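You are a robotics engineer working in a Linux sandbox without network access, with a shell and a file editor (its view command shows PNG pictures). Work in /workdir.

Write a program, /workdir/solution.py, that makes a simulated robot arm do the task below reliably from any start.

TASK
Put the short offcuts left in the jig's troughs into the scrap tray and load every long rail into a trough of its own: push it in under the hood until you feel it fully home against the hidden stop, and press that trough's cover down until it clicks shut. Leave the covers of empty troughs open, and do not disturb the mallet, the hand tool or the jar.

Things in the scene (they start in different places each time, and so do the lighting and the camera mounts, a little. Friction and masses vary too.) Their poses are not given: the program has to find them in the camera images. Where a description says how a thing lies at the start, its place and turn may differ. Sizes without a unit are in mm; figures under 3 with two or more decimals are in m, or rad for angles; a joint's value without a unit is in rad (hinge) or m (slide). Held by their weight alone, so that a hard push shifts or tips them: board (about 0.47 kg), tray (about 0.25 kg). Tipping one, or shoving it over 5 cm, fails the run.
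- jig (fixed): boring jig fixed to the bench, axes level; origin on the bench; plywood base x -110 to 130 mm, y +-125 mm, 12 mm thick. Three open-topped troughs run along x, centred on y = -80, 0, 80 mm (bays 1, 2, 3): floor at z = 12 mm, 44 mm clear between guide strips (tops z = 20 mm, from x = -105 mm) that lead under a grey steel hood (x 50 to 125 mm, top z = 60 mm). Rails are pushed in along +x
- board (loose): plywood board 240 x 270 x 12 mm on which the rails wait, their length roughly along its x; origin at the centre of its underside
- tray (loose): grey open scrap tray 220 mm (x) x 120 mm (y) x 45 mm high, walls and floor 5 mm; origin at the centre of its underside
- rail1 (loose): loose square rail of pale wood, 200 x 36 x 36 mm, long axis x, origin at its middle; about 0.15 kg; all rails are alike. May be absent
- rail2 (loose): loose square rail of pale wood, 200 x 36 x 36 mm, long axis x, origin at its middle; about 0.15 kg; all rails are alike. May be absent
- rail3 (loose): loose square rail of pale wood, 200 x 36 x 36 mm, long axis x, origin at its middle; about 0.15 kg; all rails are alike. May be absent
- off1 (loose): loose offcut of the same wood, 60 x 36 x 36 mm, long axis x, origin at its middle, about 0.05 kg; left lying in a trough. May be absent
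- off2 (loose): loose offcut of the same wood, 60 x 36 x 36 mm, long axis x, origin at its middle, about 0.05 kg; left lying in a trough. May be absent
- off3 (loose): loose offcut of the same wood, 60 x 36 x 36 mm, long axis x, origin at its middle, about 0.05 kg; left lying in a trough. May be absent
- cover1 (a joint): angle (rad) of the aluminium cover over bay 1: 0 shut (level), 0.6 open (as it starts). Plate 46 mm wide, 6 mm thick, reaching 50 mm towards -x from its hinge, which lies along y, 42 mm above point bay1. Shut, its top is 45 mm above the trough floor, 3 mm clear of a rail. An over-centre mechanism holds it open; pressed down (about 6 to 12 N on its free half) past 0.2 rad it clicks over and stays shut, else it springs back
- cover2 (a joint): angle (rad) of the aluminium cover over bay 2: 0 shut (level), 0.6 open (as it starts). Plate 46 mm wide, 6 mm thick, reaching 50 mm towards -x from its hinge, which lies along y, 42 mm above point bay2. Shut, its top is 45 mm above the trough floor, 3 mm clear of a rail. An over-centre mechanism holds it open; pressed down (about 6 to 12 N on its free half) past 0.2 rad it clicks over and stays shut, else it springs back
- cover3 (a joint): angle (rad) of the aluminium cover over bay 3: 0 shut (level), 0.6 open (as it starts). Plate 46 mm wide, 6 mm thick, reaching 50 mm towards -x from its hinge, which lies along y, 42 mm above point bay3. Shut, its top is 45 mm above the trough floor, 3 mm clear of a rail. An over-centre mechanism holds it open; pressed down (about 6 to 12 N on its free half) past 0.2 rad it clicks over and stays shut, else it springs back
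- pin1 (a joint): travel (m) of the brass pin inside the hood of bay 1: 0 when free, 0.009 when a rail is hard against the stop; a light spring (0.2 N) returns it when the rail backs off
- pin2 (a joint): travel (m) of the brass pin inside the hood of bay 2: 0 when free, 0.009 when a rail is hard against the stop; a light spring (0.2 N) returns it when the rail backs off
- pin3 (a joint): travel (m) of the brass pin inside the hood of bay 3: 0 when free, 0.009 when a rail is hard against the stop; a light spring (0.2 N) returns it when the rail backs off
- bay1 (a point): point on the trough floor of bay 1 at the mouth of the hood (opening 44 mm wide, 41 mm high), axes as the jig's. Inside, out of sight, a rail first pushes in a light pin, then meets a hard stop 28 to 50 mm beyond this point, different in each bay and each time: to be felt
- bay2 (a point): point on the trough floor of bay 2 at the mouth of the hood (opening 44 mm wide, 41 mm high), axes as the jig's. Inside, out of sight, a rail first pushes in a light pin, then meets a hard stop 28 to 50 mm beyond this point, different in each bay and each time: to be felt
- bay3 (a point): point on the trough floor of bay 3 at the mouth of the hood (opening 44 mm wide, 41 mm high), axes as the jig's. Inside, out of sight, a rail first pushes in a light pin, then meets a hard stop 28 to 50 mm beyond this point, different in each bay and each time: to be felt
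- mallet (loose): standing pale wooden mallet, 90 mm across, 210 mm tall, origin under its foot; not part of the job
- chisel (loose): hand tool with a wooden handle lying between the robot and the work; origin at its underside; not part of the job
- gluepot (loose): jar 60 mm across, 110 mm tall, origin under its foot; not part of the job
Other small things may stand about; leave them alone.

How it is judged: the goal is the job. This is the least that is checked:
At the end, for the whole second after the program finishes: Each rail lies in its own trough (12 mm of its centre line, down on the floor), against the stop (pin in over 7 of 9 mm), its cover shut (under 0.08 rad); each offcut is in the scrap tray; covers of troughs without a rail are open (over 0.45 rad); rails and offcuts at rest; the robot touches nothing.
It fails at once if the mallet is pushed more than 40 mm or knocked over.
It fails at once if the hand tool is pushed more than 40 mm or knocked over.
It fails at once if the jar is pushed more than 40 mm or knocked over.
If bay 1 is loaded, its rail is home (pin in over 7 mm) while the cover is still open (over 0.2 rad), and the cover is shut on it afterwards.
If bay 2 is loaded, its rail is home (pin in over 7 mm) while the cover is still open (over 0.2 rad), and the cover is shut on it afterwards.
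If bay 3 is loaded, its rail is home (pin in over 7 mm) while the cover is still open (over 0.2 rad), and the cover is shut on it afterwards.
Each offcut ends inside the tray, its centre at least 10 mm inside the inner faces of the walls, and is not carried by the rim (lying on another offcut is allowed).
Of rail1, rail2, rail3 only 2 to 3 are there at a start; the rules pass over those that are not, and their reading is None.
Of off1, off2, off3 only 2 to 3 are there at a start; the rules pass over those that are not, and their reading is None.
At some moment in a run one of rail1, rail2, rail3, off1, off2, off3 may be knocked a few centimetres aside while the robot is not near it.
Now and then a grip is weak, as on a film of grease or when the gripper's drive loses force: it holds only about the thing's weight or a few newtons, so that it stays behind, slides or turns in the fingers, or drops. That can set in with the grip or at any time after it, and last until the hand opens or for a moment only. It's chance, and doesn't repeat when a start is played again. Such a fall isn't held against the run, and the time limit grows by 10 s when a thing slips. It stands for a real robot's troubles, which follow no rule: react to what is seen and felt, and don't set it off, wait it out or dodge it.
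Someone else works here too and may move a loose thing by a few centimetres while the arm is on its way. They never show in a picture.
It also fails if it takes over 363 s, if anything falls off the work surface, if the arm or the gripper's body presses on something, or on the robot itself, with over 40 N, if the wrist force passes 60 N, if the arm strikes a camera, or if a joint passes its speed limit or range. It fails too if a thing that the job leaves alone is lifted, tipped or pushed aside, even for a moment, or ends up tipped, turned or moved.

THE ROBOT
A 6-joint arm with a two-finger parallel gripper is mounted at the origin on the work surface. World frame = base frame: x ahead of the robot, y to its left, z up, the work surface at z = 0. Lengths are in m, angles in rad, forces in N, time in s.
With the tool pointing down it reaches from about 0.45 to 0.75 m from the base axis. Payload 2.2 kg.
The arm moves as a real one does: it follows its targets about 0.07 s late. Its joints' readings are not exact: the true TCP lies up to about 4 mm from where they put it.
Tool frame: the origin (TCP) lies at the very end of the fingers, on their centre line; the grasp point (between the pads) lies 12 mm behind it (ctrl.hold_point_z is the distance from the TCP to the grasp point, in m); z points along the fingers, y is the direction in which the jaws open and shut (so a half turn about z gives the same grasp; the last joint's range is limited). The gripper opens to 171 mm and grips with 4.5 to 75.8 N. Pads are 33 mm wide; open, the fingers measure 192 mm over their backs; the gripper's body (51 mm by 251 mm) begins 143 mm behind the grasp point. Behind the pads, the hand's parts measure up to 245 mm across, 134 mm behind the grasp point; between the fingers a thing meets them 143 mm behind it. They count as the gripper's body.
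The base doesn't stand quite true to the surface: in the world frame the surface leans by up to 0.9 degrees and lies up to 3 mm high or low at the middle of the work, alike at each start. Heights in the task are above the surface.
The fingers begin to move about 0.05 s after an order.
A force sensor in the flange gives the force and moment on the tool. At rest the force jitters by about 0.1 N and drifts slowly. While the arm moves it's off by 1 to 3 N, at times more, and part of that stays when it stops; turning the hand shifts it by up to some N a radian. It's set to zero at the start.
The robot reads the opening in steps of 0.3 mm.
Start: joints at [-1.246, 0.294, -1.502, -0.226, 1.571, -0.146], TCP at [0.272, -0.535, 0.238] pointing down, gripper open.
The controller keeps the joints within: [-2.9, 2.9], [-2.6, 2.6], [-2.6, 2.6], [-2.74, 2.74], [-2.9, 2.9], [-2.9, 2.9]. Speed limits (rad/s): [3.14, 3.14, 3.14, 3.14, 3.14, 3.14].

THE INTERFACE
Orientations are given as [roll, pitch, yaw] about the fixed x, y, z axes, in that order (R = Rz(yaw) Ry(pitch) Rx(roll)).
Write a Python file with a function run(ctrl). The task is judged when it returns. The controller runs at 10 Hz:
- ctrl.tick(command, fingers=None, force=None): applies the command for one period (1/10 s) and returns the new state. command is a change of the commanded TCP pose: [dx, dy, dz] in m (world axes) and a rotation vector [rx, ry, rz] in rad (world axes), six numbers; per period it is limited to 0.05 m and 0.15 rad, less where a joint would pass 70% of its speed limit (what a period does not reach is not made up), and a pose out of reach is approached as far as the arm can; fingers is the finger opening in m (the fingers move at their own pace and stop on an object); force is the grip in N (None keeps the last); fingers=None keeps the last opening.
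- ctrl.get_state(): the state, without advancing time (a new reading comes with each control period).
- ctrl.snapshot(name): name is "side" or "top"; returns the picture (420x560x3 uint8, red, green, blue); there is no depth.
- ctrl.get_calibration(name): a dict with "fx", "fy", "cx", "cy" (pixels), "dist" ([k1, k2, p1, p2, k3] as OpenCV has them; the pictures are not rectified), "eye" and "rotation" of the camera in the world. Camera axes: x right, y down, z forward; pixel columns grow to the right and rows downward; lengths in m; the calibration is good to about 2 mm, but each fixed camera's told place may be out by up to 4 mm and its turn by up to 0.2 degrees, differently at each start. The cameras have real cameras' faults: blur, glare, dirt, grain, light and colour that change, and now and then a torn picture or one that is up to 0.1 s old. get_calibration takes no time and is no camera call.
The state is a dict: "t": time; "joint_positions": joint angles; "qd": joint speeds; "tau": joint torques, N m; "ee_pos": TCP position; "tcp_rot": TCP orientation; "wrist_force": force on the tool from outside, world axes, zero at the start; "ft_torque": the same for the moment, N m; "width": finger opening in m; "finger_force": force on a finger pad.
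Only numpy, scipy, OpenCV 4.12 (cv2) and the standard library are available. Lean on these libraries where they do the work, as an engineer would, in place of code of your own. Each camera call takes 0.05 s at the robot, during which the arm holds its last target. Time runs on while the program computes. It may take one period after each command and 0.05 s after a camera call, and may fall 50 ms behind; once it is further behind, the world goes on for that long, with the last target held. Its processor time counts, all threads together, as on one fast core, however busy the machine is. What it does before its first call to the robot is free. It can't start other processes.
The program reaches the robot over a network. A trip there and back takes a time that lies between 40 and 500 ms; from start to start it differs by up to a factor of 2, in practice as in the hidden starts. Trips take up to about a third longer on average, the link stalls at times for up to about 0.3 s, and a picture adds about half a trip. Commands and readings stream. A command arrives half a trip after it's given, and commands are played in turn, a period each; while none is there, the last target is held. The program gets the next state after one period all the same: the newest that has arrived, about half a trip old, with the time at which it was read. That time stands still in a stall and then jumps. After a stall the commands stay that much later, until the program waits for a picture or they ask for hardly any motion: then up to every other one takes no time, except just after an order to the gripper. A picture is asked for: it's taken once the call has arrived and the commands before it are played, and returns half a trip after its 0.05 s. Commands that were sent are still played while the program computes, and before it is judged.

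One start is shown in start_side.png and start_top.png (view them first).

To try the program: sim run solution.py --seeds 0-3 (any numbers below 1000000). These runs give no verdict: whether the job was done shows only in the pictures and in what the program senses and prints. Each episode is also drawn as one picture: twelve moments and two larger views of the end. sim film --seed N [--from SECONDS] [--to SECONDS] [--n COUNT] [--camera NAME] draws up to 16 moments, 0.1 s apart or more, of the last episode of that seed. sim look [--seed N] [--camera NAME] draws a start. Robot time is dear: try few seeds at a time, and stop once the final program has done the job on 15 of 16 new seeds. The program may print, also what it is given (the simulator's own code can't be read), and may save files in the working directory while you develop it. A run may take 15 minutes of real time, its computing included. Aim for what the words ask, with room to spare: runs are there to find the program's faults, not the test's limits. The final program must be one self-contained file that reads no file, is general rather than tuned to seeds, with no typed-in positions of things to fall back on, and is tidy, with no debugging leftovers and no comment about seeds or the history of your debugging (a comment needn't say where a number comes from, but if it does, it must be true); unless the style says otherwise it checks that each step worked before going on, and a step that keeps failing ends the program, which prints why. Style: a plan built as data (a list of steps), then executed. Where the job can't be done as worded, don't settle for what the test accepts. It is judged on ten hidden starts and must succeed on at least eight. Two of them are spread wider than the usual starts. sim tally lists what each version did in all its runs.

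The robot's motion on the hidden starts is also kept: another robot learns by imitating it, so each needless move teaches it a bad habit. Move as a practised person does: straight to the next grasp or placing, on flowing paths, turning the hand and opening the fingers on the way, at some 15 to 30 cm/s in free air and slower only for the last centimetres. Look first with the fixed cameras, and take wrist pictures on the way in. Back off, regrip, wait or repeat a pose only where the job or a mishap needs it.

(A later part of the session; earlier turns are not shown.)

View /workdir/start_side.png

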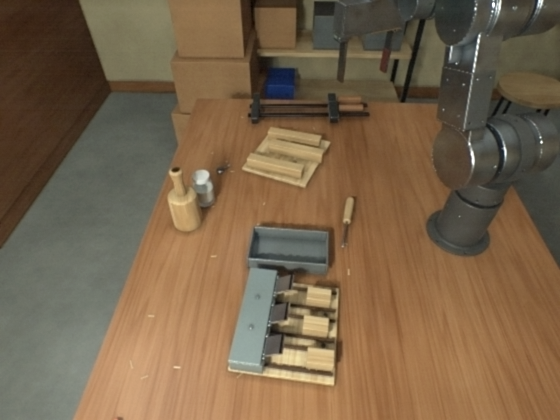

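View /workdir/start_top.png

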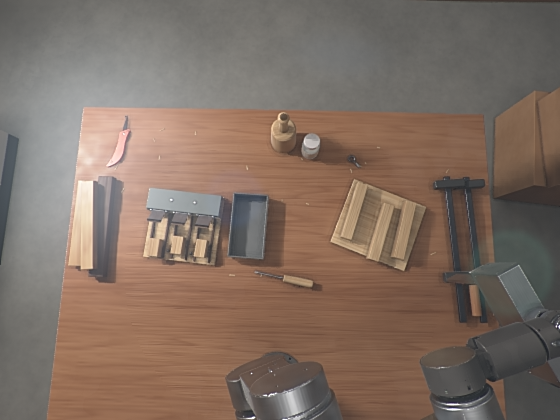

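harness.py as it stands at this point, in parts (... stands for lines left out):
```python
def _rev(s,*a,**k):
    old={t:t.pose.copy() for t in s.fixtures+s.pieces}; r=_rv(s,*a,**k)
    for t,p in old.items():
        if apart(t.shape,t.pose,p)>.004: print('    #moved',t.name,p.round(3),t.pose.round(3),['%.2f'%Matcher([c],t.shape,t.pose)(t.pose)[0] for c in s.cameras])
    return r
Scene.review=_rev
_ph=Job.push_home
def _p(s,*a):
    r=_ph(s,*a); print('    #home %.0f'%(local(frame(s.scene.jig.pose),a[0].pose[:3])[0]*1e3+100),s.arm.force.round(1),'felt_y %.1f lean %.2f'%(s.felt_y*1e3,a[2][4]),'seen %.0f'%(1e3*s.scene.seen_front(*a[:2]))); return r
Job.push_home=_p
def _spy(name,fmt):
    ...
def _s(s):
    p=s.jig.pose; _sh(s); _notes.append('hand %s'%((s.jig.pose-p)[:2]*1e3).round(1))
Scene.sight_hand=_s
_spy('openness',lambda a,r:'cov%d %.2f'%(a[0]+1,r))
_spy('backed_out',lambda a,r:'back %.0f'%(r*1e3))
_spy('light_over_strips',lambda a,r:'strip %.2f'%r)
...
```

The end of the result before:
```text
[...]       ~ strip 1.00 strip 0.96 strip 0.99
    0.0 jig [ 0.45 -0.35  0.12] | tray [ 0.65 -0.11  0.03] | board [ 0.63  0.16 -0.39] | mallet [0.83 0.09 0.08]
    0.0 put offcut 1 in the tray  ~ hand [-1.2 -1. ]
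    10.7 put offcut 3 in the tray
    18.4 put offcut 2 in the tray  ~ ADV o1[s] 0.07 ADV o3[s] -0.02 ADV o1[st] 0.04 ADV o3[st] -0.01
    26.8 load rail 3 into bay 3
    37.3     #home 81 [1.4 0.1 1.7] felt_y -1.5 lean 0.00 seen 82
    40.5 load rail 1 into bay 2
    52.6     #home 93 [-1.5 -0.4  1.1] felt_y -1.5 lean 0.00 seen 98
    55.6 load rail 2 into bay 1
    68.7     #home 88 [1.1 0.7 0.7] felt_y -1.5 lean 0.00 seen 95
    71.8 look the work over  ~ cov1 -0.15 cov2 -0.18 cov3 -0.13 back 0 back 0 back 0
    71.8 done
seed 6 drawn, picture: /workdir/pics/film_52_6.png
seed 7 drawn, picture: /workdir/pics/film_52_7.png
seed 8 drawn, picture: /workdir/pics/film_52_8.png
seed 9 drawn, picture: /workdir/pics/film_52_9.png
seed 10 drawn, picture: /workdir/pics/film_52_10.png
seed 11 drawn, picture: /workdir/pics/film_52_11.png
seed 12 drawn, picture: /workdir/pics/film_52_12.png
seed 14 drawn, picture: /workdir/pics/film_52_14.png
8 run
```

```bash
cd /workdir; cat > ends.py <<'E'
from pv import *
T=[]
for s in sys.argv[1:]:
    d=L(s); th=d['pics'][-1][5]; at=.6*th[0][1]+.4*th[1][1]; I=tile(d,-1,at=at,w=150 if at[1]<0 else 210,things=[0]); cv2.putText(I,'seed '+s,(4,34),0,.6,(0,255,255),2); T.append(I)
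sheet(T,4)
E
python3 ends.py 6 7 8 9 10 11 12 14 0 3 5 13; mv z.png z2.png; python3 - <<'E'
from pv import *
d=L(10); T=[tile(d,k,at=d['pics'][4][5][2][1],w=130) for k,p in enumerate(d['pics']) if k==1 or 25<p[0]<29 or 32<p[0]<36]
d=L(6); T+=[tile(d,k,at=d['pics'][4][5][2][1],w=130) for k,p in enumerate(d['pics']) if 50<p[0]<58][:4]
sheet(T)
E
```

View /workdir/z2.png

View /workdir/z.png

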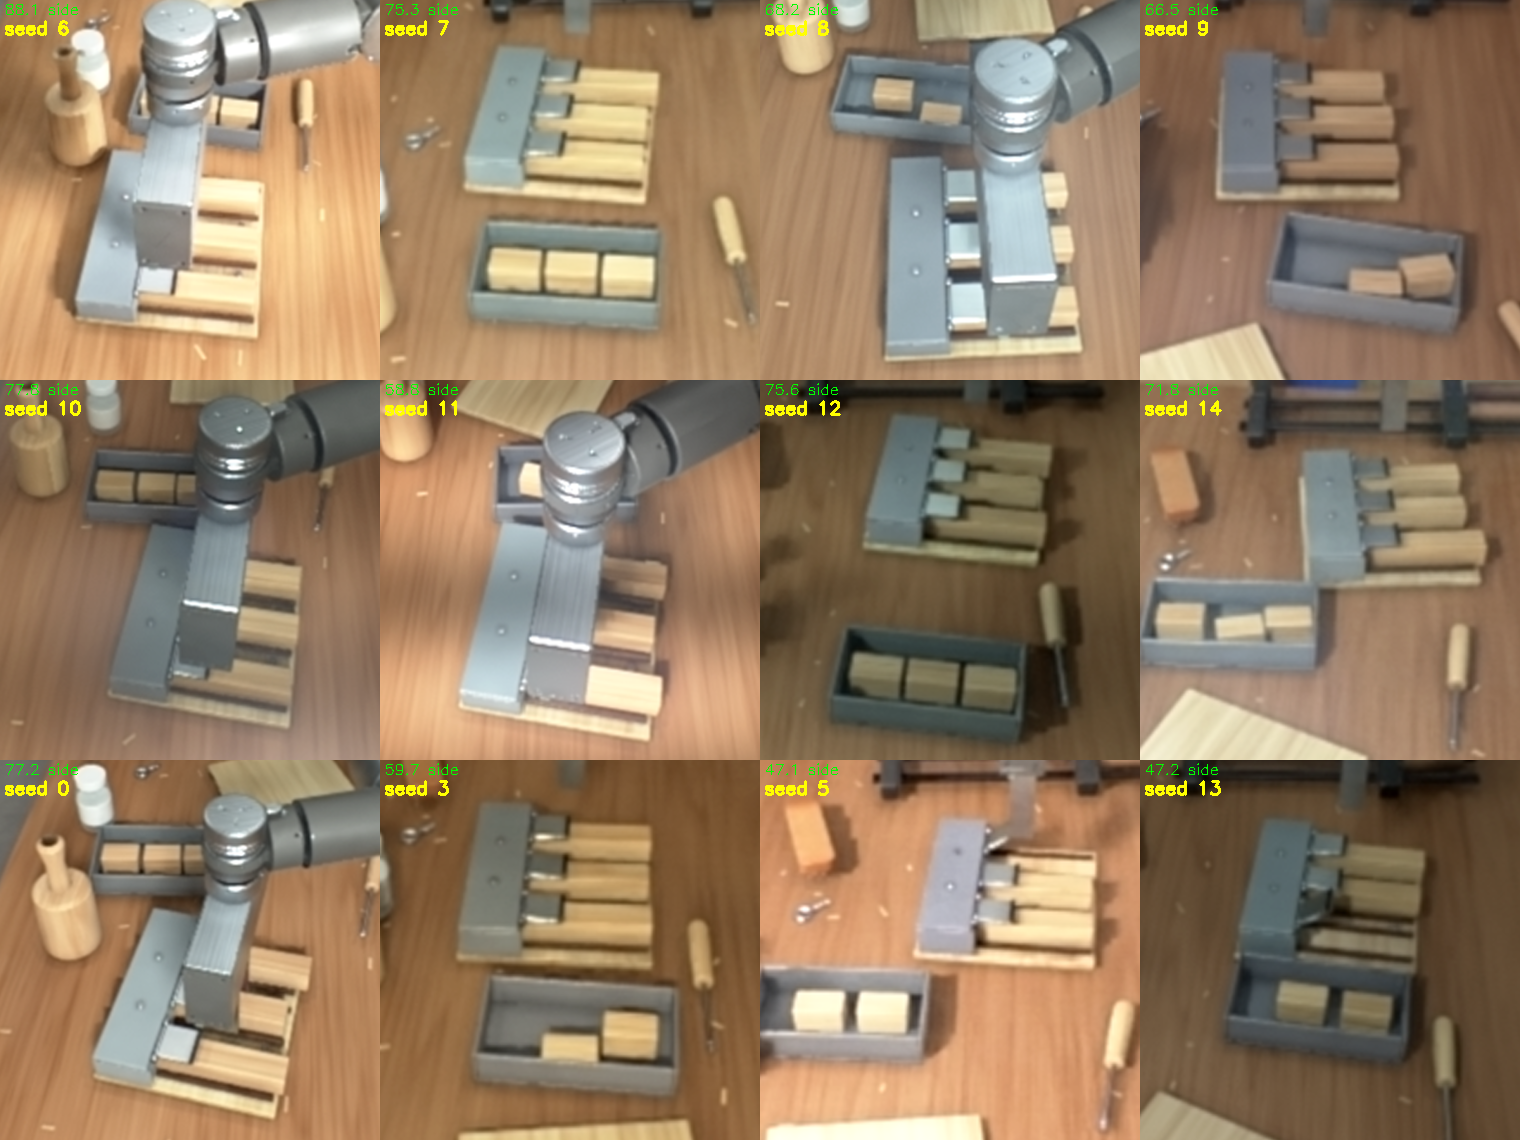

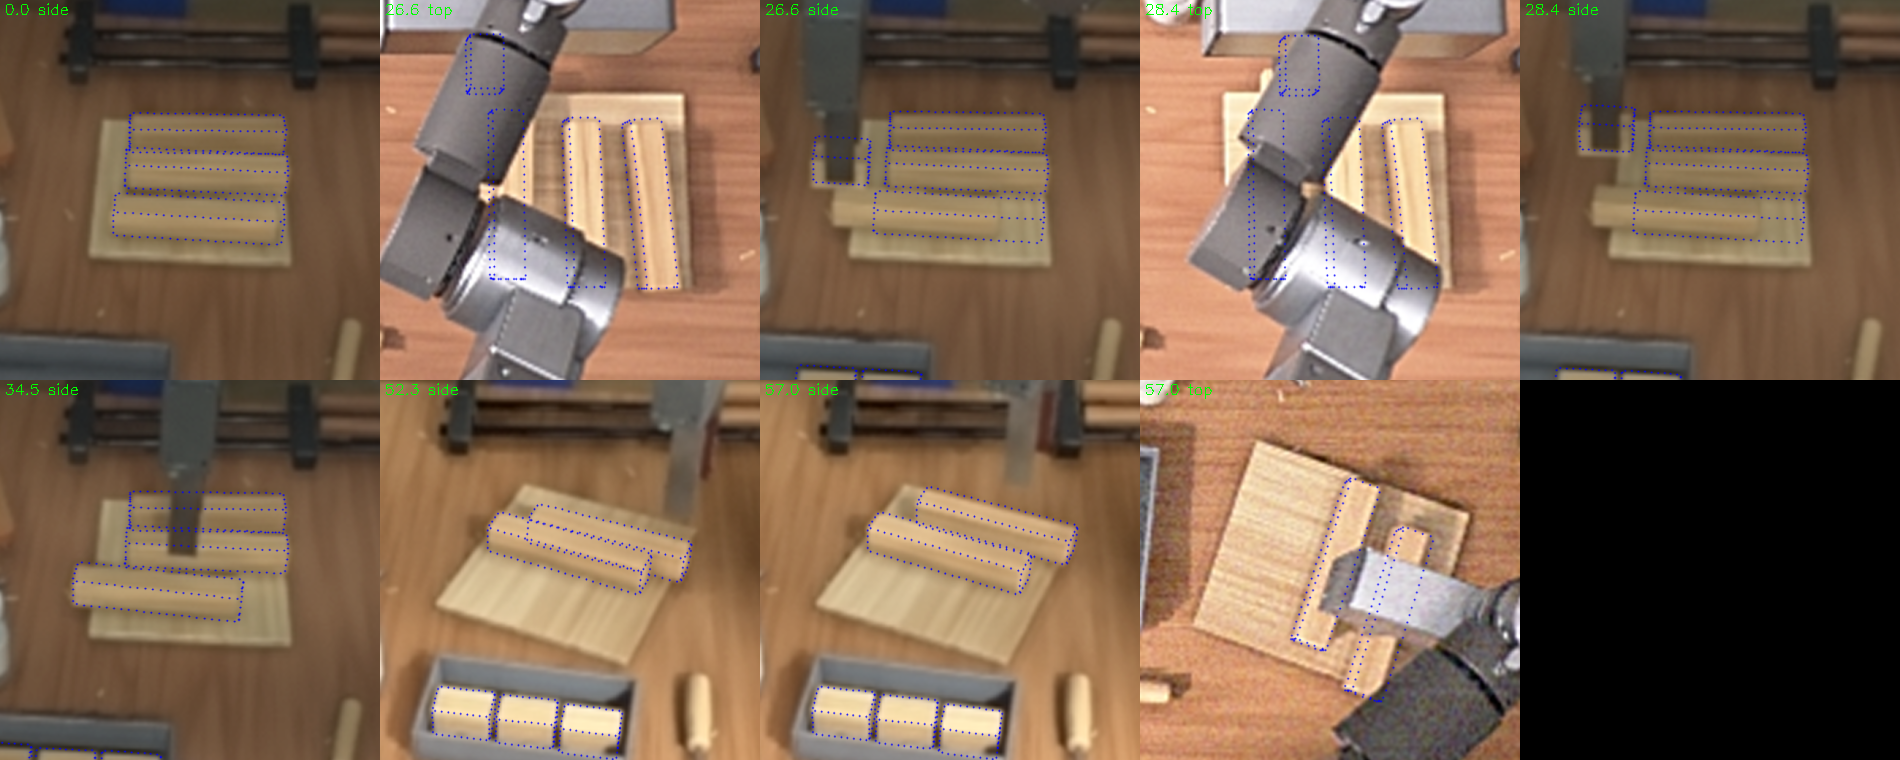

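```bash
cd /workdir; python3 - <<'E'
from ed import *
rep('''`dropped_at` is where the hand lost its load, if it did."""

    def __init__(self, why, dropped_at=None):
        super().__init__(why)
        self.dropped_at = dropped_at
''','''`dropped_at` is where the hand lost its load; `missing` is a piece to look for."""

    def __init__(self, why, dropped_at=None, missing=None):
        super().__init__(why)
        self.dropped_at, self.missing = dropped_at, missing
''')
rep("(0.176, 0.585) ","(0.176, 0.555) ")
rep("self.sharp = self.soft = self.surface = None","self.all_edges = self.sharp = self.soft = self.surface = None")
rep("self.sharp, self.soft = edges - texture,","self.sharp, self.soft = self.all_edges = edges - texture,")
between("        for edges in (self.sharp, self.soft):","    def sample",'''        self.sharp, self.soft = (edges - 0.8 * np.maximum(cv2.transform(edges * known, np.ones((1, 2))), 0)[..., None] * known
                                 for edges in self.all_edges)

''')
rep('''    def close(self''','''    def resync(self):
        """At rest in free air: if the controller has cut a command short, go on from where the hand is."""
        for _ in range(3):
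            if np.linalg.norm(self.hand[:3] - self.target[:3]) < 3.5 * MM:
                return
            self.settle()
        self.target = self.hand

    def close(self''')
rep('''        return np.min([correlation(now[:, part], before[:, part]) for part in (along[:, 0] != 0, along[:, 0] == 0)])
''','''        lengthwise = along[:, 0] != 0
        sides, front, rear = (correlation(now[:, part], before[:, part])[0] for part in
                              (lengthwise, ~lengthwise & (points[:, 0] > 0), ~lengthwise & (points[:, 0] < 0)))
        return np.minimum(sides, np.fmin(front, rear))
''')
rep("np.any(values > 0.8)","np.any(values > 0.78) and not np.any(values < 0.2)")
between('    def rival','    def move_tray','''    def rival(self, thing, cameras):
        """The best match for a thing at some other place nearby, and its lead over the present place."""
        shape, solids = thing.shape, self.solids(without=[thing])
        poses = grid(thing.pose, 0.063, 0.063, 7 * MM, spread(0.4, 8 * MM / shape.radius))
        if thing in self.pieces:
            poses[:, 4:] = 0 if thing.done else thing.pose[4:]
            poses = clear_of(shape, poses, [other for other in self.pieces if other is not thing])
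        best = search(cameras, shape, np.vstack([poses, thing.pose]), solids, tries=2)
        if apart(shape, best.pose, thing.pose) < (5 * MM if thing.looks else 12 * MM):
            return best, 0.0
        nearby = thing.pose + grid(pose(), 2 * MM, 2 * MM, MM, spread(0.02, 0.02))
        return best, best.score - Matcher(cameras, shape, thing.pose, solids)(nearby).max()

    def by_view(self, thing):
        """The cameras, first the one that sees a thing better past the arm."""
        views = self.views(thing, self.arm.target)
        return sorted(self.cameras, key=lambda camera: -views[camera] - 0.1 * (camera is self.side))

    def in_plain_view(self, thing):
        return min(self.views(thing, self.arm.target).values()) > 0.6

    def check_piece(self, piece):
        """Check, with one picture if that will do, that a piece and its neighbours have not been moved."""
        used, doubtful = [], self.waiting(piece.shape)
        for camera in self.by_view(piece):
            self.photograph([camera])
            used.append(camera)
            doubtful = [other for other in doubtful if not self.unmoved(other, used)]
            if doubtful:
                camera.discount(self.fixtures)
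            moved = [other for other in doubtful if self.vanished(other, used)
                     or self.rival(other, used)[1] > (0.02 if other is piece else 0.06)]
            if not moved and piece not in doubtful:
                return
        if moved and all(map(self.in_plain_view, moved)) and not self.review():
            raise Moved(f"{moved[0].name} has been moved")
        if moved:
            raise Mishap(f"{moved[0].name} is not where it was", missing=moved[0])

    def check_tray(self):
        """Bring the places of the tray and of the offcuts in it up to date."""
        camera = self.by_view(self.tray)[0]
        self.photograph([camera])
        if not self.unmoved(self.tray, [camera]):
            best, lead = self.rival(self.tray, [camera])
            if lead > 0.05:
                print("  the tray has been moved: following it")
                self.move_tray(best.pose, [camera])
        for offcut in self.scrapped():
            best, lead = self.rival(offcut, [camera])
            if lead > 0.06:
                offcut.put(best.pose)
        self.keep_watch(camera)

    def keep_watch(self, camera):
        """If a picture just taken shows that a waiting piece has been knocked, find it now, while the arm is away."""
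        if any(not piece.done and self.vanished(piece, [camera]) and self.in_plain_view(piece) for piece in self.pieces):
            print("  a waiting piece has been moved: finding it again")
            self.photograph([other for other in self.cameras if other is not camera])
            self.review()

''')
rep('''    def rival''','''    def vanished(self, thing, cameras):
        values = np.array([self.likeness(thing, camera) for camera in cameras])
        return np.any(values < 0.4) and not np.any(values > 0.6)

    def rival''')
between('    def review','        for thing in (self.tray, self.board','''    def review(self, wanted=None, dropped_at=None, scatter=0.0):
        """Find what has moved in the latest pictures, and `wanted` in any case. Returns the pieces not found."""
        self.changed = True
        for camera in self.cameras:
            camera.discount([])
''')
between('''        unplaced = [piece for piece''','    def find_again','''        unplaced = [piece for piece in self.pieces
                    if not (piece.done and piece.shape is RAIL) and not self.unmoved(piece, self.cameras)
                    and not (piece is self.picked and self.arm.holding) and (piece is wanted or self.in_plain_view(piece))]
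        unplaced.sort(key=lambda p: (p is wanted, -Matcher(self.cameras, p.shape, p.pose)(p.pose)[0]))
        in_hand = [self.picked] if self.arm.holding else []
        return [piece for i, piece in enumerate(unplaced) if not self.find_again(
            piece, self.solids(without=unplaced[i:] + in_hand), dropped_at if piece is wanted else None, scatter)]

''')
rep('''        self.sightings = 0
''','''        self.picked = None      # the piece that the fingers last closed on
        self.changed = False    # whether things have been found anew since the plan was made
        self.sightings = 0
''')
rep("def views(self, thing, hand, opening):","def views(self, thing, hand, opening=2 * SIDE):")
between('''        views = self.views(Thing(rail.name''','''            self.photograph([camera])
            used.append(camera)
            shifts''','''        used = []
        for camera in self.by_view(rail):
''')
rep("        scene.confirm(piece, [other for other in scene.waiting(piece.shape) if other is not piece])\n","        scene.check_piece(piece)\n        arm.resync()\n")
rep('''        self.held = compose(inverse(arm.target), self.upright(piece)) * pose(1, 0, 1, pitch=1)
''','''        self.held = compose(inverse(arm.target), self.upright(piece)) * pose(1, 0, 1, pitch=1)
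        scene.picked, piece.bay = piece, None
''')
between('''            self.pick(offcut, self.any_grasp(offcut))
''','''        arm.tare()
        blocked''','''            self.pick(offcut, self.any_grasp(offcut))
            under_cover = local(frame(scene.jig.pose), offcut.pose[:3])[0] + 36 * MM
            if under_cover > 0 and scene.trough_of(offcut) is not None:
                arm.move(Leg(arm.target + pose(*frame(scene.jig.pose)[:3, :3] @ (-under_cover, 0, 2 * MM)), NEAR))
        place = self.tray_place()
        self.carry(offcut, place, TRAVEL_Z + place[2] - 0.02)
        scene.check_tray()
        arm.resync()
        place = self.tray_place()
''')
rep('''    def scrap(''','''    def carry(self, piece, goal, height):
        self.arm.move(*self.route(goal, height, placed(piece.shape.boxes, self.held)))
        piece.put(compose(self.arm.target, self.held))

    def scrap(''')
rep('''        arm.move(*self.route(self.holding_rail(bay, grip, *WAY_IN[0][:3]), RAIL_TRAVEL_Z, placed(RAIL.boxes, self.held)))
''','''        self.carry(rail, self.holding_rail(bay, grip, *WAY_IN[0][:3]), RAIL_TRAVEL_Z)
''')
rep('''        grip = grip - pose(slide)
''','''        grip = grip - pose(slide)
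        arm.resync()
''')
rep('''        grip = self.rail_grip(bay)
        middle = local(frame(self.scene.jig.pose), rail.pose[:3])[0]
        grip[0] -= np.clip(middle + 50 * MM, 0, 20 * MM)
''','''        grips = [rail_grip(lean, 45 * MM) for lean in LEANS]
        grip = next((g for g in grips if in_reach(compose(self.upright(rail), g))), grips[0])
''')
between('    def rail_grip','    def holding_rail','''    def grip_for(self, bay):
        """The grip for loading a bay: upright, unless the hand has to lean to get that near the base."""
        for lean in LEANS:
            grip = rail_grip(lean, 30 * MM)
            if all(in_reach(self.holding_rail(bay, grip, *at[:3])) for at in (*WAY_IN, (30, 0, 0))):
                break
        return grip

''')
all_("self.rail_grip(","self.grip_for(")
rep('''class Job:''','''def rail_grip(lean, behind):
    """The hand's pose on a rail, so far behind its middle that the fingers stay clear of the cover."""
    return pose(-behind - COVER_RISE * np.tan(lean), z=-2 * MM + 12 * MM * np.sin(lean), pitch=lean)


class Job:''')
rep("62 * MM * np.tan(grip[4])","COVER_RISE * np.tan(grip[4])")
rep("PUSH_LIMIT = ","COVER_RISE = 62 * MM                            # an open cover's edge above fingertips that hold a rail\nPUSH_LIMIT = ")
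rep("ROOM = 6","LEANS = np.arange(0, 0.41, 0.04)\nROOM = 6")
rep('''        if self.scene.trough_of(piece) is not None:
            return pose(x, y, z, self.scene.jig.pose[3])
''','''        bay = self.scene.trough_of(piece)
        if bay is not None:
            return self.in_bay(bay, pose(local(frame(self.scene.jig.pose), (x, y, z))[0], z=FLOOR + SIDE / 2))
''')
rep('''most nearly as the jig does."""''','''as the jig does; in a trough, centred."""''')
rep("        if arm.target[2] < above[2]:\n","        if arm.target[2] < FLOOR + SIDE and abs(local(frame(above), arm.target[:3])[1]) < 10 * MM:\n")
rep('''        arm.move(Leg(at_height(arm.target, TRAVEL_Z)))
        if not clicked:
''','''        if not clicked:
            arm.move(Leg(at_height(arm.target, TRAVEL_Z)))
''')
rep('''        scene = self.scene
        scene.photograph(scene.cameras)
        if scene.read_covers''','''        arm, scene = self.arm, self.scene
        arm.move(Leg(at_height(arm.target, max(arm.target[2], TRAVEL_Z))))
        scene.photograph(scene.cameras)
        if scene.read_covers''')
rep('''            raise Moved("the rail has stopped short of home")
''','''            raise Moved("the rail has stopped short of home")
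        scene.keep_watch(scene.side)
''')
between('''        arm, scene, piece = self.arm, self.scene, step.piece
        if arm.holding and''','    def execute','''        arm, scene = self.arm, self.scene
        wanted, dropped_at = mishap.missing or step.piece, mishap.dropped_at
        if arm.holding and wanted.shape is RAIL:
            wanted.put(compose(arm.hand, self.held))
            arm.release(SIDE + 14 * MM)
        for reluctance, scatter in ((2.0, 0.15), (0.3, 0.2), (0.05, 0.35)):
            focus = scene.tray if arm.holding else wanted or scene.jig
            spot = focus.pose if dropped_at is None else dropped_at
            area = Thing("area", TRAY if reluctance > 1 else BOARD, pose(*spot[:2], 0, focus.pose[3]))
            start = at_height(arm.target, max(arm.target[2], TRAVEL_Z))
            options = [p for p in start + grid(pose(), 0.18, 0.3, 0.06, [0])
                       if in_reach(p) and np.hypot(*p[:2]) > 0.42 and 0.25 < p[0] < 0.65] + [start]
            aside = max(options, key=lambda p: sum(scene.views(area, p).values()) - reluctance * np.linalg.norm(p - start))
            arm.move(*self.route(aside, start[2]))
            scene.photograph(scene.cameras)
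            if wanted not in scene.review(wanted, dropped_at, scatter):
                return
        raise Mishap(f"{mishap}, and now {wanted.name} is not to be found")

''')
rep('''                    self.recover(step, mishap)
                steps = self.plan()
''','''                    self.recover(step, mishap)
                self.scene.changed = True
            if self.scene.changed:
                steps, self.scene.changed = self.plan(), False
''')
save()
h=open('harness.py').read().replace("s.arm.force.round(1),'felt","'felt").replace(",'seen %.0f'%(1e3*s.scene.seen_front(*a[:2]))","").replace("r<.85","r<.78").replace("'cov%d %.2f'%(a[0]+1,r)","'c%.2f'%r").replace("if apart(t.shape,t.pose,p)>.004","if apart(t.shape,t.pose,p)>.008")
open('harness.py','w').write(h)
E
cat > drop.py <<'E'
_rng=np.random.default_rng(); _st=dict(n=0,left={},was=False)
def _inject(s,cmd,f,g):
    a=s.job.arm; p=s.job.scene.picked
    if a.holding and p is not None and a.target[2]>.1:
        k=p.name[0]; _st['left'].setdefault(k,int(_rng.integers(1,22 if k=='r' else 9))); _st['left'][k]-=1
        if _st['left'][k]==0: print('  !!drop',a.target[:3].round(2)); _st['n']=2; return cmd,.046,g
    if _st['n']:
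        _st['n']-=1
        if not _st['n']: return cmd,.018,g
    return cmd,f,g
E
./go.sh 15-20 drop.py; python3 - <<'E'
from pv import *
import glob
n=0
for f in glob.glob('runs/s*.pkl'):
    d=pickle.load(open(f,'rb'))
    for cam in('top','side'):
        P=[p for p in d['pics'] if p[1]==cam]; G=[cv2.Sobel(cv2.GaussianBlur(np.log(p[2].mean(2,dtype=np.float32)+15),(0,0),1),-1,1,0) for p in P]; ref=np.median(G,0)
        for p,g in zip(P,G):
            n+=1; sh=np.array([(np.roll(g,k,1)*ref).sum(1).reshape(14,30).sum(1) for k in range(-15,16)]).argmax(0)-15
            if (sh!=0).sum()>1: print(f,cam,p[0],sh)
print(n)
E
```

```text
seed 15: ran (44.67 s, 3.47 s cpu)
  peaks : {'wrist_N': 6.44, 'joint_speed': 0.36}; upsets: ['off2 knocked at 36.4 s']
      ~ strip 0.87 strip 0.75 strip -1.62
    0.0 jig [ 0.53  0.22 -0.14] | tray [ 0.53 -0.04  0.02] | board [ 0.52 -0.32 -0.41] | mallet [0.8  0.08 0.06]
    0.0 put offcut 2 in the tray  ~ hand [ 0.8 -3.8]
    8.2   !!drop [0.47 0.17 0.13]
    8.8   it slipped out of the fingers: planning anew  ~ c0.27 c0.31 c0.36 o2t 0.14 o2s -0.50
    9.9     #moved offcut 2 [ 0.464  0.219  0.03  -0.153  0.     0.   ] [0.461 0.163 0.038 0.514 0.    0.   ] ['0.38', '0.35']
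    9.9 put offcut 2 in the tray  ~ hand [-0.2  0.7] r2s 0.59 r3s -0.22
    16.1   a waiting piece has been moved: finding it again  ~ c0.32 c0.30 c0.36 r2s 0.59 r3s -0.22
    16.1     #moved rail 3 [ 0.516 -0.317  0.03  -0.439  0.     0.   ] [ 0.516 -0.322  0.018 -0.437 -0.105 -0.111] ['0.41', '0.06']
    18.2 put offcut 1 in the tray  ~ hand [ 0.1 -0.6]
    25.6 load rail 1 into bay 1  ~ r2s 0.73 r3s 0.24 r2s 0.73 ADV r2[s] -0.00 r3s 0.24 r2s 0.73 r2t 0.36 r3s 0.24 r2s 0.73 r2t 0.36 r3s 0.24
    27.1   rail 3 is not where it was: planning anew  ~ c0.26 c0.30 c0.35 r3s 0.24
    29.0 load rail 1 into bay 1  ~ r2s 0.68 r3s 0.22 r2s 0.68 ADV r2[s] -0.01 r3s 0.22 r2s 0.68 r2t 0.39 r3s 0.22 r2s 0.68 r2t 0.39 ADV r2[st] -0.05 r3s 0.22
    31.0   rail 3 is not where it was: planning anew  ~ c0.26 c0.30 c0.36 r3s 0.24
    32.8 load rail 1 into bay 1  ~ r2s 0.68 r3s 0.23 r2s 0.68 ADV r2[s] -0.01 r3s 0.23 r2s 0.68 r2t 0.37 r3s 0.23 r2s 0.68 r2t 0.37 r3s 0.23
    34.6   rail 3 is not where it was: planning anew  ~ c0.26 c0.30 c0.35 o1t -0.44 o1s -0.41 o2t -0.39 o2s -0.76 r3s 0.24
    36.5     #moved offcut 1 [ 0.558 -0.042  0.023  0.024  0.     0.   ] [ 0.51  -0.072  0.023  0.207  0.     0.   ] ['0.53', '0.35']
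    36.5     #moved offcut 2 [ 0.478 -0.043  0.023 -0.001  0.     0.   ] [ 0.572 -0.042  0.023  0.257  0.     0.   ] ['0.52', '0.28']
    36.5 load rail 1 into bay 1  ~ r2s 0.68 r3s 0.24 r2s 0.68 ADV r2[s] 0.00 r3s 0.24 r2s 0.68 r2t 0.36 r3s 0.24 r2s 0.68 r2t 0.36 ADV r2[st] -0.05 r3s 0.24
    38.7   rail 3 is not where it was: planning anew  ~ c0.25 c0.28 c0.33 r3s 0.24
    40.5 load rail 1 into bay 1  ~ r2s 0.68 r3s 0.21 r2s 0.68 ADV r2[s] -0.00 r3s 0.21 r2s 0.68 r2t 0.38 r3s 0.21 r2s 0.68 r2t 0.38 ADV r2[st] -0.05 r3s 0.21
    42.3 stopped: could not load rail 1 into bay 1 in 5 attempts: rail 3 is not where it was
seed 16: ran (27.1 s, 3.02 s cpu)
  peaks : {'wrist_N': 7.1, 'joint_speed': 0.35}; upsets: ['tray was moved 20 mm at 7.5 s']
      ~ strip 1.00 strip 1.00 strip 0.99
    0.0 jig [ 0.44 -0.39 -0.05] | tray [ 0.6  -0.11 -0.07] | board [0.5  0.3  0.21] | mallet [ 0.76  0.06 -0.14]
    0.0 put offcut 1 in the tray  ~ hand [-0.2 -1.9]
    6.8   !!drop [ 0.43 -0.39  0.13]
    7.5   it slipped out of the fingers: planning anew  ~ tyt 0.20 tys -0.17 c0.26 c0.26 c0.24 o1t -0.74 o1s -0.67 o3t 0.67 o3s 0.72
    8.7     #moved tray [ 0.604 -0.115  0.    -0.07   0.     0.   ] [ 0.624 -0.118  0.    -0.065  0.     0.   ] ['0.10', '0.09']
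    8.7     #moved offcut 1 [ 0.4   -0.468  0.03  -0.02   0.     0.   ] [ 0.373 -0.299  0.03  -0.124  0.     0.   ] ['0.15', '0.21']
    8.7     #moved offcut 3 [ 0.373 -0.3    0.03  -0.062  0.     0.   ] [ 0.375 -0.366  0.066 -0.095  0.     0.   ] ['0.22', '0.24']
    8.7 put offcut 1 in the tray  ~ hand [-0.2  2. ] o2s 0.75
    16.1 put offcut 3 in the tray  ~ hand [0.  0.5]
    19.9   the fingers closed on nothing: planning anew  ~ c0.27 c0.31 c0.25 o3t 0.58
    21.0 put offcut 2 in the tray
    21.0   the fingers can't get at offcut 2: planning anew  ~ c0.26 c0.31 c0.24 o3t 0.59
    21.0 put offcut 2 in the tray
    21.0   the fingers can't get at offcut 2: planning anew  ~ c0.27 c0.31 c0.25 o3t 0.60
    21.0 put offcut 2 in the tray
    21.0   the fingers can't get at offcut 2: planning anew  ~ c0.25 c0.29 c0.26 o3t 0.63
    21.0 put offcut 2 in the tray
    21.0   the fingers can't get at offcut 2: planning anew  ~ c0.26 c0.30 c0.23 o3t 0.51
    21.0 put offcut 2 in the tray
    21.0 stopped: could not put offcut 2 in the tray in 5 attempts: the fingers can't get at offcut 2
seed 17: ran (108.42 s, 7.57 s cpu)
  peaks : {'wrist_N': 24.88, 'joint_speed': 0.49}; upsets: ['off1 knocked at 46.7 s']
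      ~ strip 0.85 strip 1.00 strip 0.75
    0.0 jig [ 0.57  0.21 -0.04] | tray [ 0.49 -0.03 -0.08] | board [ 0.42 -0.33 -0.51] | mallet [ 0.79  0.08 -0.29]
    0.0 put offcut 2 in the tray  ~ hand [1.9 0.4]
    7.7   !!drop [0.49 0.12 0.1 ]
    8.3   it slipped out of the fingers: planning anew  ~ c0.31 c0.32 c0.37 o2t -0.51 o2s -0.07 r1t 0.69 r1s 0.71 r3s 0.71
    8.9     #moved offcut 2 [ 0.495  0.13   0.03  -0.037  0.     0.   ] [ 0.482  0.135  0.03  -0.236  0.     0.   ] ['0.33', '0.25']
    8.9 put offcut 2 in the tray  ~ hand [ 0.3 -0.5] r2s 0.74 r3s 0.67
    15.9 put offcut 3 in the tray  ~ hand [ 0.3 -0.2]
    22.8 put offcut 1 in the tray  ~ hand [ 0.2 -0.5] r1s 0.78
    30.3 load rail 1 into bay 1  ~ r1s 0.72 r2s 0.75 r1s 0.72 r2s 0.75 ADV r2[s] -0.01 r1s 0.72 r1t 0.69 r2s 0.75 r1s 0.72 r1t 0.69
    36.8   !!drop [0.43 0.13 0.18]
    37.4   it slipped out of the fingers: planning anew  ~ tys 0.72 bdt 0.74 c0.28 c0.30 c0.34 r2t 0.63 r2s 0.05 r3t 0.43 r3s 0.18
    38.8     #moved offcut 2 [ 0.426 -0.028  0.023 -0.081  0.     0.   ] [ 0.492 -0.028  0.023 -0.04   0.     0.   ] ['0.50', '0.21']
    38.8     #moved offcut 3 [ 0.493 -0.033  0.023 -0.081  0.     0.   ] [ 0.426 -0.019  0.023 -0.065  0.     0.   ] ['0.53', '0.24']
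    38.8     #moved rail 1 [ 0.462  0.13   0.182 -0.037  0.17   0.   ] [ 0.38   0.124  0.018 -0.881  0.     0.   ] ['0.62', '0.17']
    38.8 lay rail 1 in the clear  ~ r1s 0.44 r2s 0.76 r3s 0.71 r1s 0.44 r2s 0.76 ADV r2[s] 0.00 r3s 0.71 ADV r3[s] 0.11 r1s 0.44 r2s 0.76 r3s 0.71 r3t 0.66 r1s 0.44 r3s 0.71 r3t 0.66
    49.0 load rail 1 into bay 1  ~ r2s 0.14 r3s 0.45 r2s 0.14 r3s 0.45 ADV r3[s] 0.10 r2s 0.14 r2t 0.71 r3s 0.45 r2s 0.14 r2t 0.71 r3s 0.45 ADV r3[st] 0.01
    59.5     #home 101 felt_y 0.0 lean 0.00
    61.7 load rail 3 into bay 2  ~ r2s 0.25 r3s 0.74 r2s 0.25 r3s 0.74 ADV r3[s] 0.02 r2s 0.25 r3s 0.74 r3t 0.62 r2s 0.25 r3s 0.74 r3t 0.62
    64.1   rail 2 is not where it was: planning anew  ~ tys 0.72 c-0.24 c0.31 c0.36 o2t 0.67 o3t -0.31 o3s 0.20 r2t 0.62 r2s 0.11 r3t 0.50
    65.6     #moved offcut 3 [ 0.426 -0.019  0.023 -0.065  0.     0.   ] [ 0.416 -0.018  0.023 -0.081  0.     0.   ] ['0.48', '0.26']  ~ tys 0.70 c-0.27 c0.33 c0.39 o2t 0.67 r2t 0.64 r2s 0.07 r3t 0.59 r3s 0.45
    67.4 load rail 3 into bay 2  ~ r2s 0.72 r3s 0.46 r2s 0.72 ADV r2[s] 0.01 r3s 0.46 ADV r3[s] 0.01 r2s 0.72 r3s 0.46 r2s 0.72 ADV r2[st] 0.01
    72.7   it slipped out of the fingers: planning anew  ~ tys 0.70 bdt 0.68 c-0.26 c0.32 c0.37 o2t 0.67 o2s 0.74 r3t 0.28 r3s 0.27 tys 0.68 c-0.26 c0.33 c0.37 r3t 0.31 r3s 0.11
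    76.0     #moved rail 3 [ 0.421 -0.318  0.03  -0.552  0.     0.   ] [ 0.425 -0.311  0.03  -0.54   0.     0.   ] ['0.32', '-0.00']
    76.0 load rail 3 into bay 2  ~ r3s 0.76 r3s 0.76 ADV r3[s] 0.02 r3s 0.76 r2s 0.76
    88.0     #home 80 felt_y 0.0 lean 0.00
    90.3 load rail 2 into bay 3
    102.9     #home 89 felt_y 0.0 lean 0.00
    105.1 look the work over  ~ c-0.15 c-0.18 c-0.17 back 0 back 0 back 0
    105.8 done
seed 18: ran (15.83 s, 3.25 s cpu)
  peaks : {'wrist_N': 5.63, 'joint_speed': 0.33}; upsets: ['tray was moved 35 mm at 7.7 s', 'rail3 knocked at 8.3 s']
      ~ strip 1.00 strip 0.75 strip 0.85
    0.0 jig [ 0.48 -0.25 -0.12] | tray [0.54 0.04 0.08] | board [0.51 0.3  0.29] | mallet [0.76 0.11 0.06]
    0.0 put offcut 1 in the tray  ~ hand [-0.8 -3.3]
    6.9   !!drop [ 0.4  -0.27  0.13]
    7.6   it slipped out of the fingers: planning anew  ~ tyt 0.38 tys 0.15 c0.28 c0.19 c0.16 o1t 0.31 o2t 0.77 o3t 0.62 r2t -0.01 r2s -0.61
    8.2     #moved tray [0.54  0.032 0.    0.084 0.    0.   ] [0.571 0.049 0.    0.086 0.    0.   ] ['0.07', '0.08']
    8.2     #moved offcut 1 [ 0.391 -0.317  0.03  -0.137  0.     0.   ] [ 0.319 -0.053  0.03   1.206  1.57   0.   ] ['0.31', '0.18']
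    8.2     #moved rail 2 [0.498 0.389 0.03  0.244 0.    0.   ] [0.476 0.347 0.03  0.269 0.    0.   ] ['-0.15', '0.39']
    8.2 put offcut 1 in the tray
    8.2   the fingers can't get at offcut 1: planning anew  ~ c0.28 c0.18 c0.27 o1t -0.01 o3t 0.63 r2t 0.30 r3t 0.53
    10.2     #moved offcut 1 [ 0.319 -0.053  0.03   1.206  1.57   0.   ] [ 0.317 -0.047  0.018  1.214  0.     0.   ] ['0.22', '0.17']
    10.2 put offcut 1 in the tray
    10.2   the fingers can't get at offcut 1: planning anew  ~ c0.24 c0.19 c0.28 o1t 0.75 o3t 0.72 r2t 0.18 r3t 0.53
    11.9 put offcut 1 in the tray
    11.9   the fingers can't get at offcut 1: planning anew  ~ c0.25 c0.18 c0.27 o1t 0.67 o3t 0.63 r3t 0.52
    11.9 put offcut 1 in the tray
    11.9 stopped: could not put offcut 1 in the tray in 5 attempts: the fingers can't get at offcut 1
seed 19: ran (31.9 s, 2.32 s cpu)
  peaks : {'wrist_N': 8.23, 'joint_speed': 0.36}; upsets: ['off3 knocked at 22.0 s']
      ~ strip 1.00 strip 0.83 strip -1.14
    0.0 jig [ 0.53 -0.24 -0.13] | tray [ 0.59 -0.   -0.02] | board [0.51 0.24 0.33] | mallet [ 0.8   0.06 -0.31]
    0.0 put offcut 2 in the tray  ~ hand [-2.9 -3.1]
    6.6   !!drop [ 0.48 -0.21  0.12]
    7.2   it slipped out of the fingers: planning anew  ~ tyt 0.53 c0.14 c0.24 c0.13 o2t 0.17 o2s -0.35
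    8.4     #moved offcut 2 [ 0.47  -0.23   0.03  -0.063  0.     0.   ] [ 0.458 -0.145  0.066 -0.13   0.     0.   ] ['0.28', '0.23']
    8.4 put offcut 2 in the tray  ~ hand [-0.4  1.4]
    12.6   the fingers closed on nothing: planning anew  ~ c0.22 c0.28 c0.15 o1t 0.73 o2t 0.74
    13.6 put offcut 1 in the tray  ~ hand [-0.1 -0.5] o2s 0.53
    19.8 put offcut 2 in the tray  ~ o2s 0.41 o2s 0.41 ADV o2[s] 0.08 o2s 0.41 o2s 0.41 ADV o2[st] 0.05
    21.2   offcut 2 is not where it was: planning anew  ~ c0.22 c0.28 c0.16 o2t 0.44 o2s 0.46
    22.4     #moved offcut 1 [ 0.535 -0.006  0.023 -0.016  0.     0.   ] [ 0.519 -0.017  0.023 -0.141  0.     0.   ] ['0.45', '0.27']
    22.4     #moved offcut 2 [ 0.458 -0.144  0.066 -0.13   0.     0.   ] [ 0.493 -0.155  0.03  -0.18   0.     0.   ] ['0.29', '0.09']
    22.4 put offcut 2 in the tray  ~ hand [ 0.1 -0.5]
    25.9   the fingers closed on nothing: planning anew  ~ c0.12 c0.27 c0.16
    27.0 put offcut 2 in the tray  ~ hand [ 0.  -0.4]
    30.1 stopped: could not put offcut 2 in the tray in 5 attempts: the fingers closed on nothing
seed 20: ran (31.9 s, 2.72 s cpu)
  peaks : {'wrist_N': 6.59, 'joint_speed': 0.24}; upsets: ['tray was moved 26 mm at 12.4 s']
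      ~ strip 1.00 strip 0.99 strip 0.62
    0.0 jig [ 0.45 -0.38  0.01] | tray [ 0.42 -0.1  -0.04] | board [0.62 0.29 0.27] | mallet [ 0.76  0.01 -0.24]
    0.0 put offcut 1 in the tray  ~ hand [-1.7 -1.2]
    6.6   it slipped out of the fingers: planning anew  ~ c0.31 c0.30 c0.24
    7.5 put offcut 1 in the tray  ~ hand [ 0.1 -0.1]
    11.9   !!drop [ 0.38 -0.39  0.14]
    12.6   it slipped out of the fingers: planning anew  ~ tyt -0.32 tys -0.54 c0.30 c0.29 c0.22 o1t 0.33 o1s -0.54 o3s 0.76
    13.5     #moved tray [ 0.422 -0.103  0.    -0.043  0.     0.   ] [ 0.4   -0.087  0.    -0.036  0.     0.   ] ['0.16', '0.11']
    13.5     #moved offcut 1 [ 0.392 -0.458  0.03  -0.017  0.     0.   ] [ 0.227 -0.208  0.018  1.273  0.     0.   ] ['0.45', '0.52']
    13.5 put offcut 3 in the tray  ~ o3s 0.76 o3s 0.76 ADV o3[s] 0.04 o3s 0.76 o3s 0.76 ADV o3[st] 0.04
    15.6   offcut 3 is not where it was: planning anew  ~ c0.27 c0.29 c0.22 o3s 0.74
    17.2 put offcut 3 in the tray  ~ o3s 0.76 o3s 0.76 ADV o3[s] 0.05 o3s 0.76 o3s 0.76 ADV o3[st] 0.04
    18.8   offcut 3 is not where it was: planning anew  ~ c0.30 c0.30 c0.23 o3s 0.74
    20.5 put offcut 3 in the tray  ~ o3s 0.76 o3s 0.76 ADV o3[s] 0.05 o3s 0.76 o3s 0.76 ADV o3[st] 0.04
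    22.1   offcut 3 is not where it was: planning anew  ~ c0.30 c0.30 c0.23 o3s 0.74
    23.8 put offcut 3 in the tray  ~ o3s 0.76 o3s 0.76 ADV o3[s] 0.05 o3s 0.76 o3s 0.76 ADV o3[st] 0.04
    25.6   offcut 3 is not where it was: planning anew  ~ c0.30 c0.30 c0.23 o3s 0.74
    27.3 put offcut 3 in the tray  ~ o3s 0.76 o3s 0.76 ADV o3[s] 0.05 o3s 0.76 o3s 0.76 ADV o3[st] 0.04
    29.0 stopped: could not put offcut 3 in the tray in 5 attempts: offcut 3 is not where it was
seed 15 drawn, picture: /workdir/pics/film_58_15.png
seed 16 drawn, picture: /workdir/pics/film_58_16.png
seed 17 drawn, picture: /workdir/pics/film_58_17.png
seed 18 drawn, picture: /workdir/pics/film_58_18.png
seed 19 drawn, picture: /workdir/pics/film_58_19.png
seed 20 drawn, picture: /workdir/pics/film_58_20.png
6 run
runs/s15.pkl top 9.9 [ 0  0  0  0  0  0  0  0  0  0  0  0  1 -1]
runs/s20.pkl top 7.5333 [  0   0   0   0   0   0   0   0   0   0  -8   0  -1 -15]
runs/s20.pkl top 13.525 [ 0  0  0  0  0  0  0  0  0  0  0  0  1 11]
runs/s1.pkl top 48.075 [  0   0   0   0   0   0   0   0   0   0   0 -11  15  -3]
runs/s19.pkl top 16.275 [ 0  0  0  0  0  0  0  0  0  0  0  0 -1 -1]
runs/s4.pkl top 0 [  0   0   0   0   0   0   0   0   0   0   0   0 -10  -3]
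runs/s4.pkl top 0 [  0   0   0   0   0   0   0   0   0   0   0   0 -10  -2]
578
```

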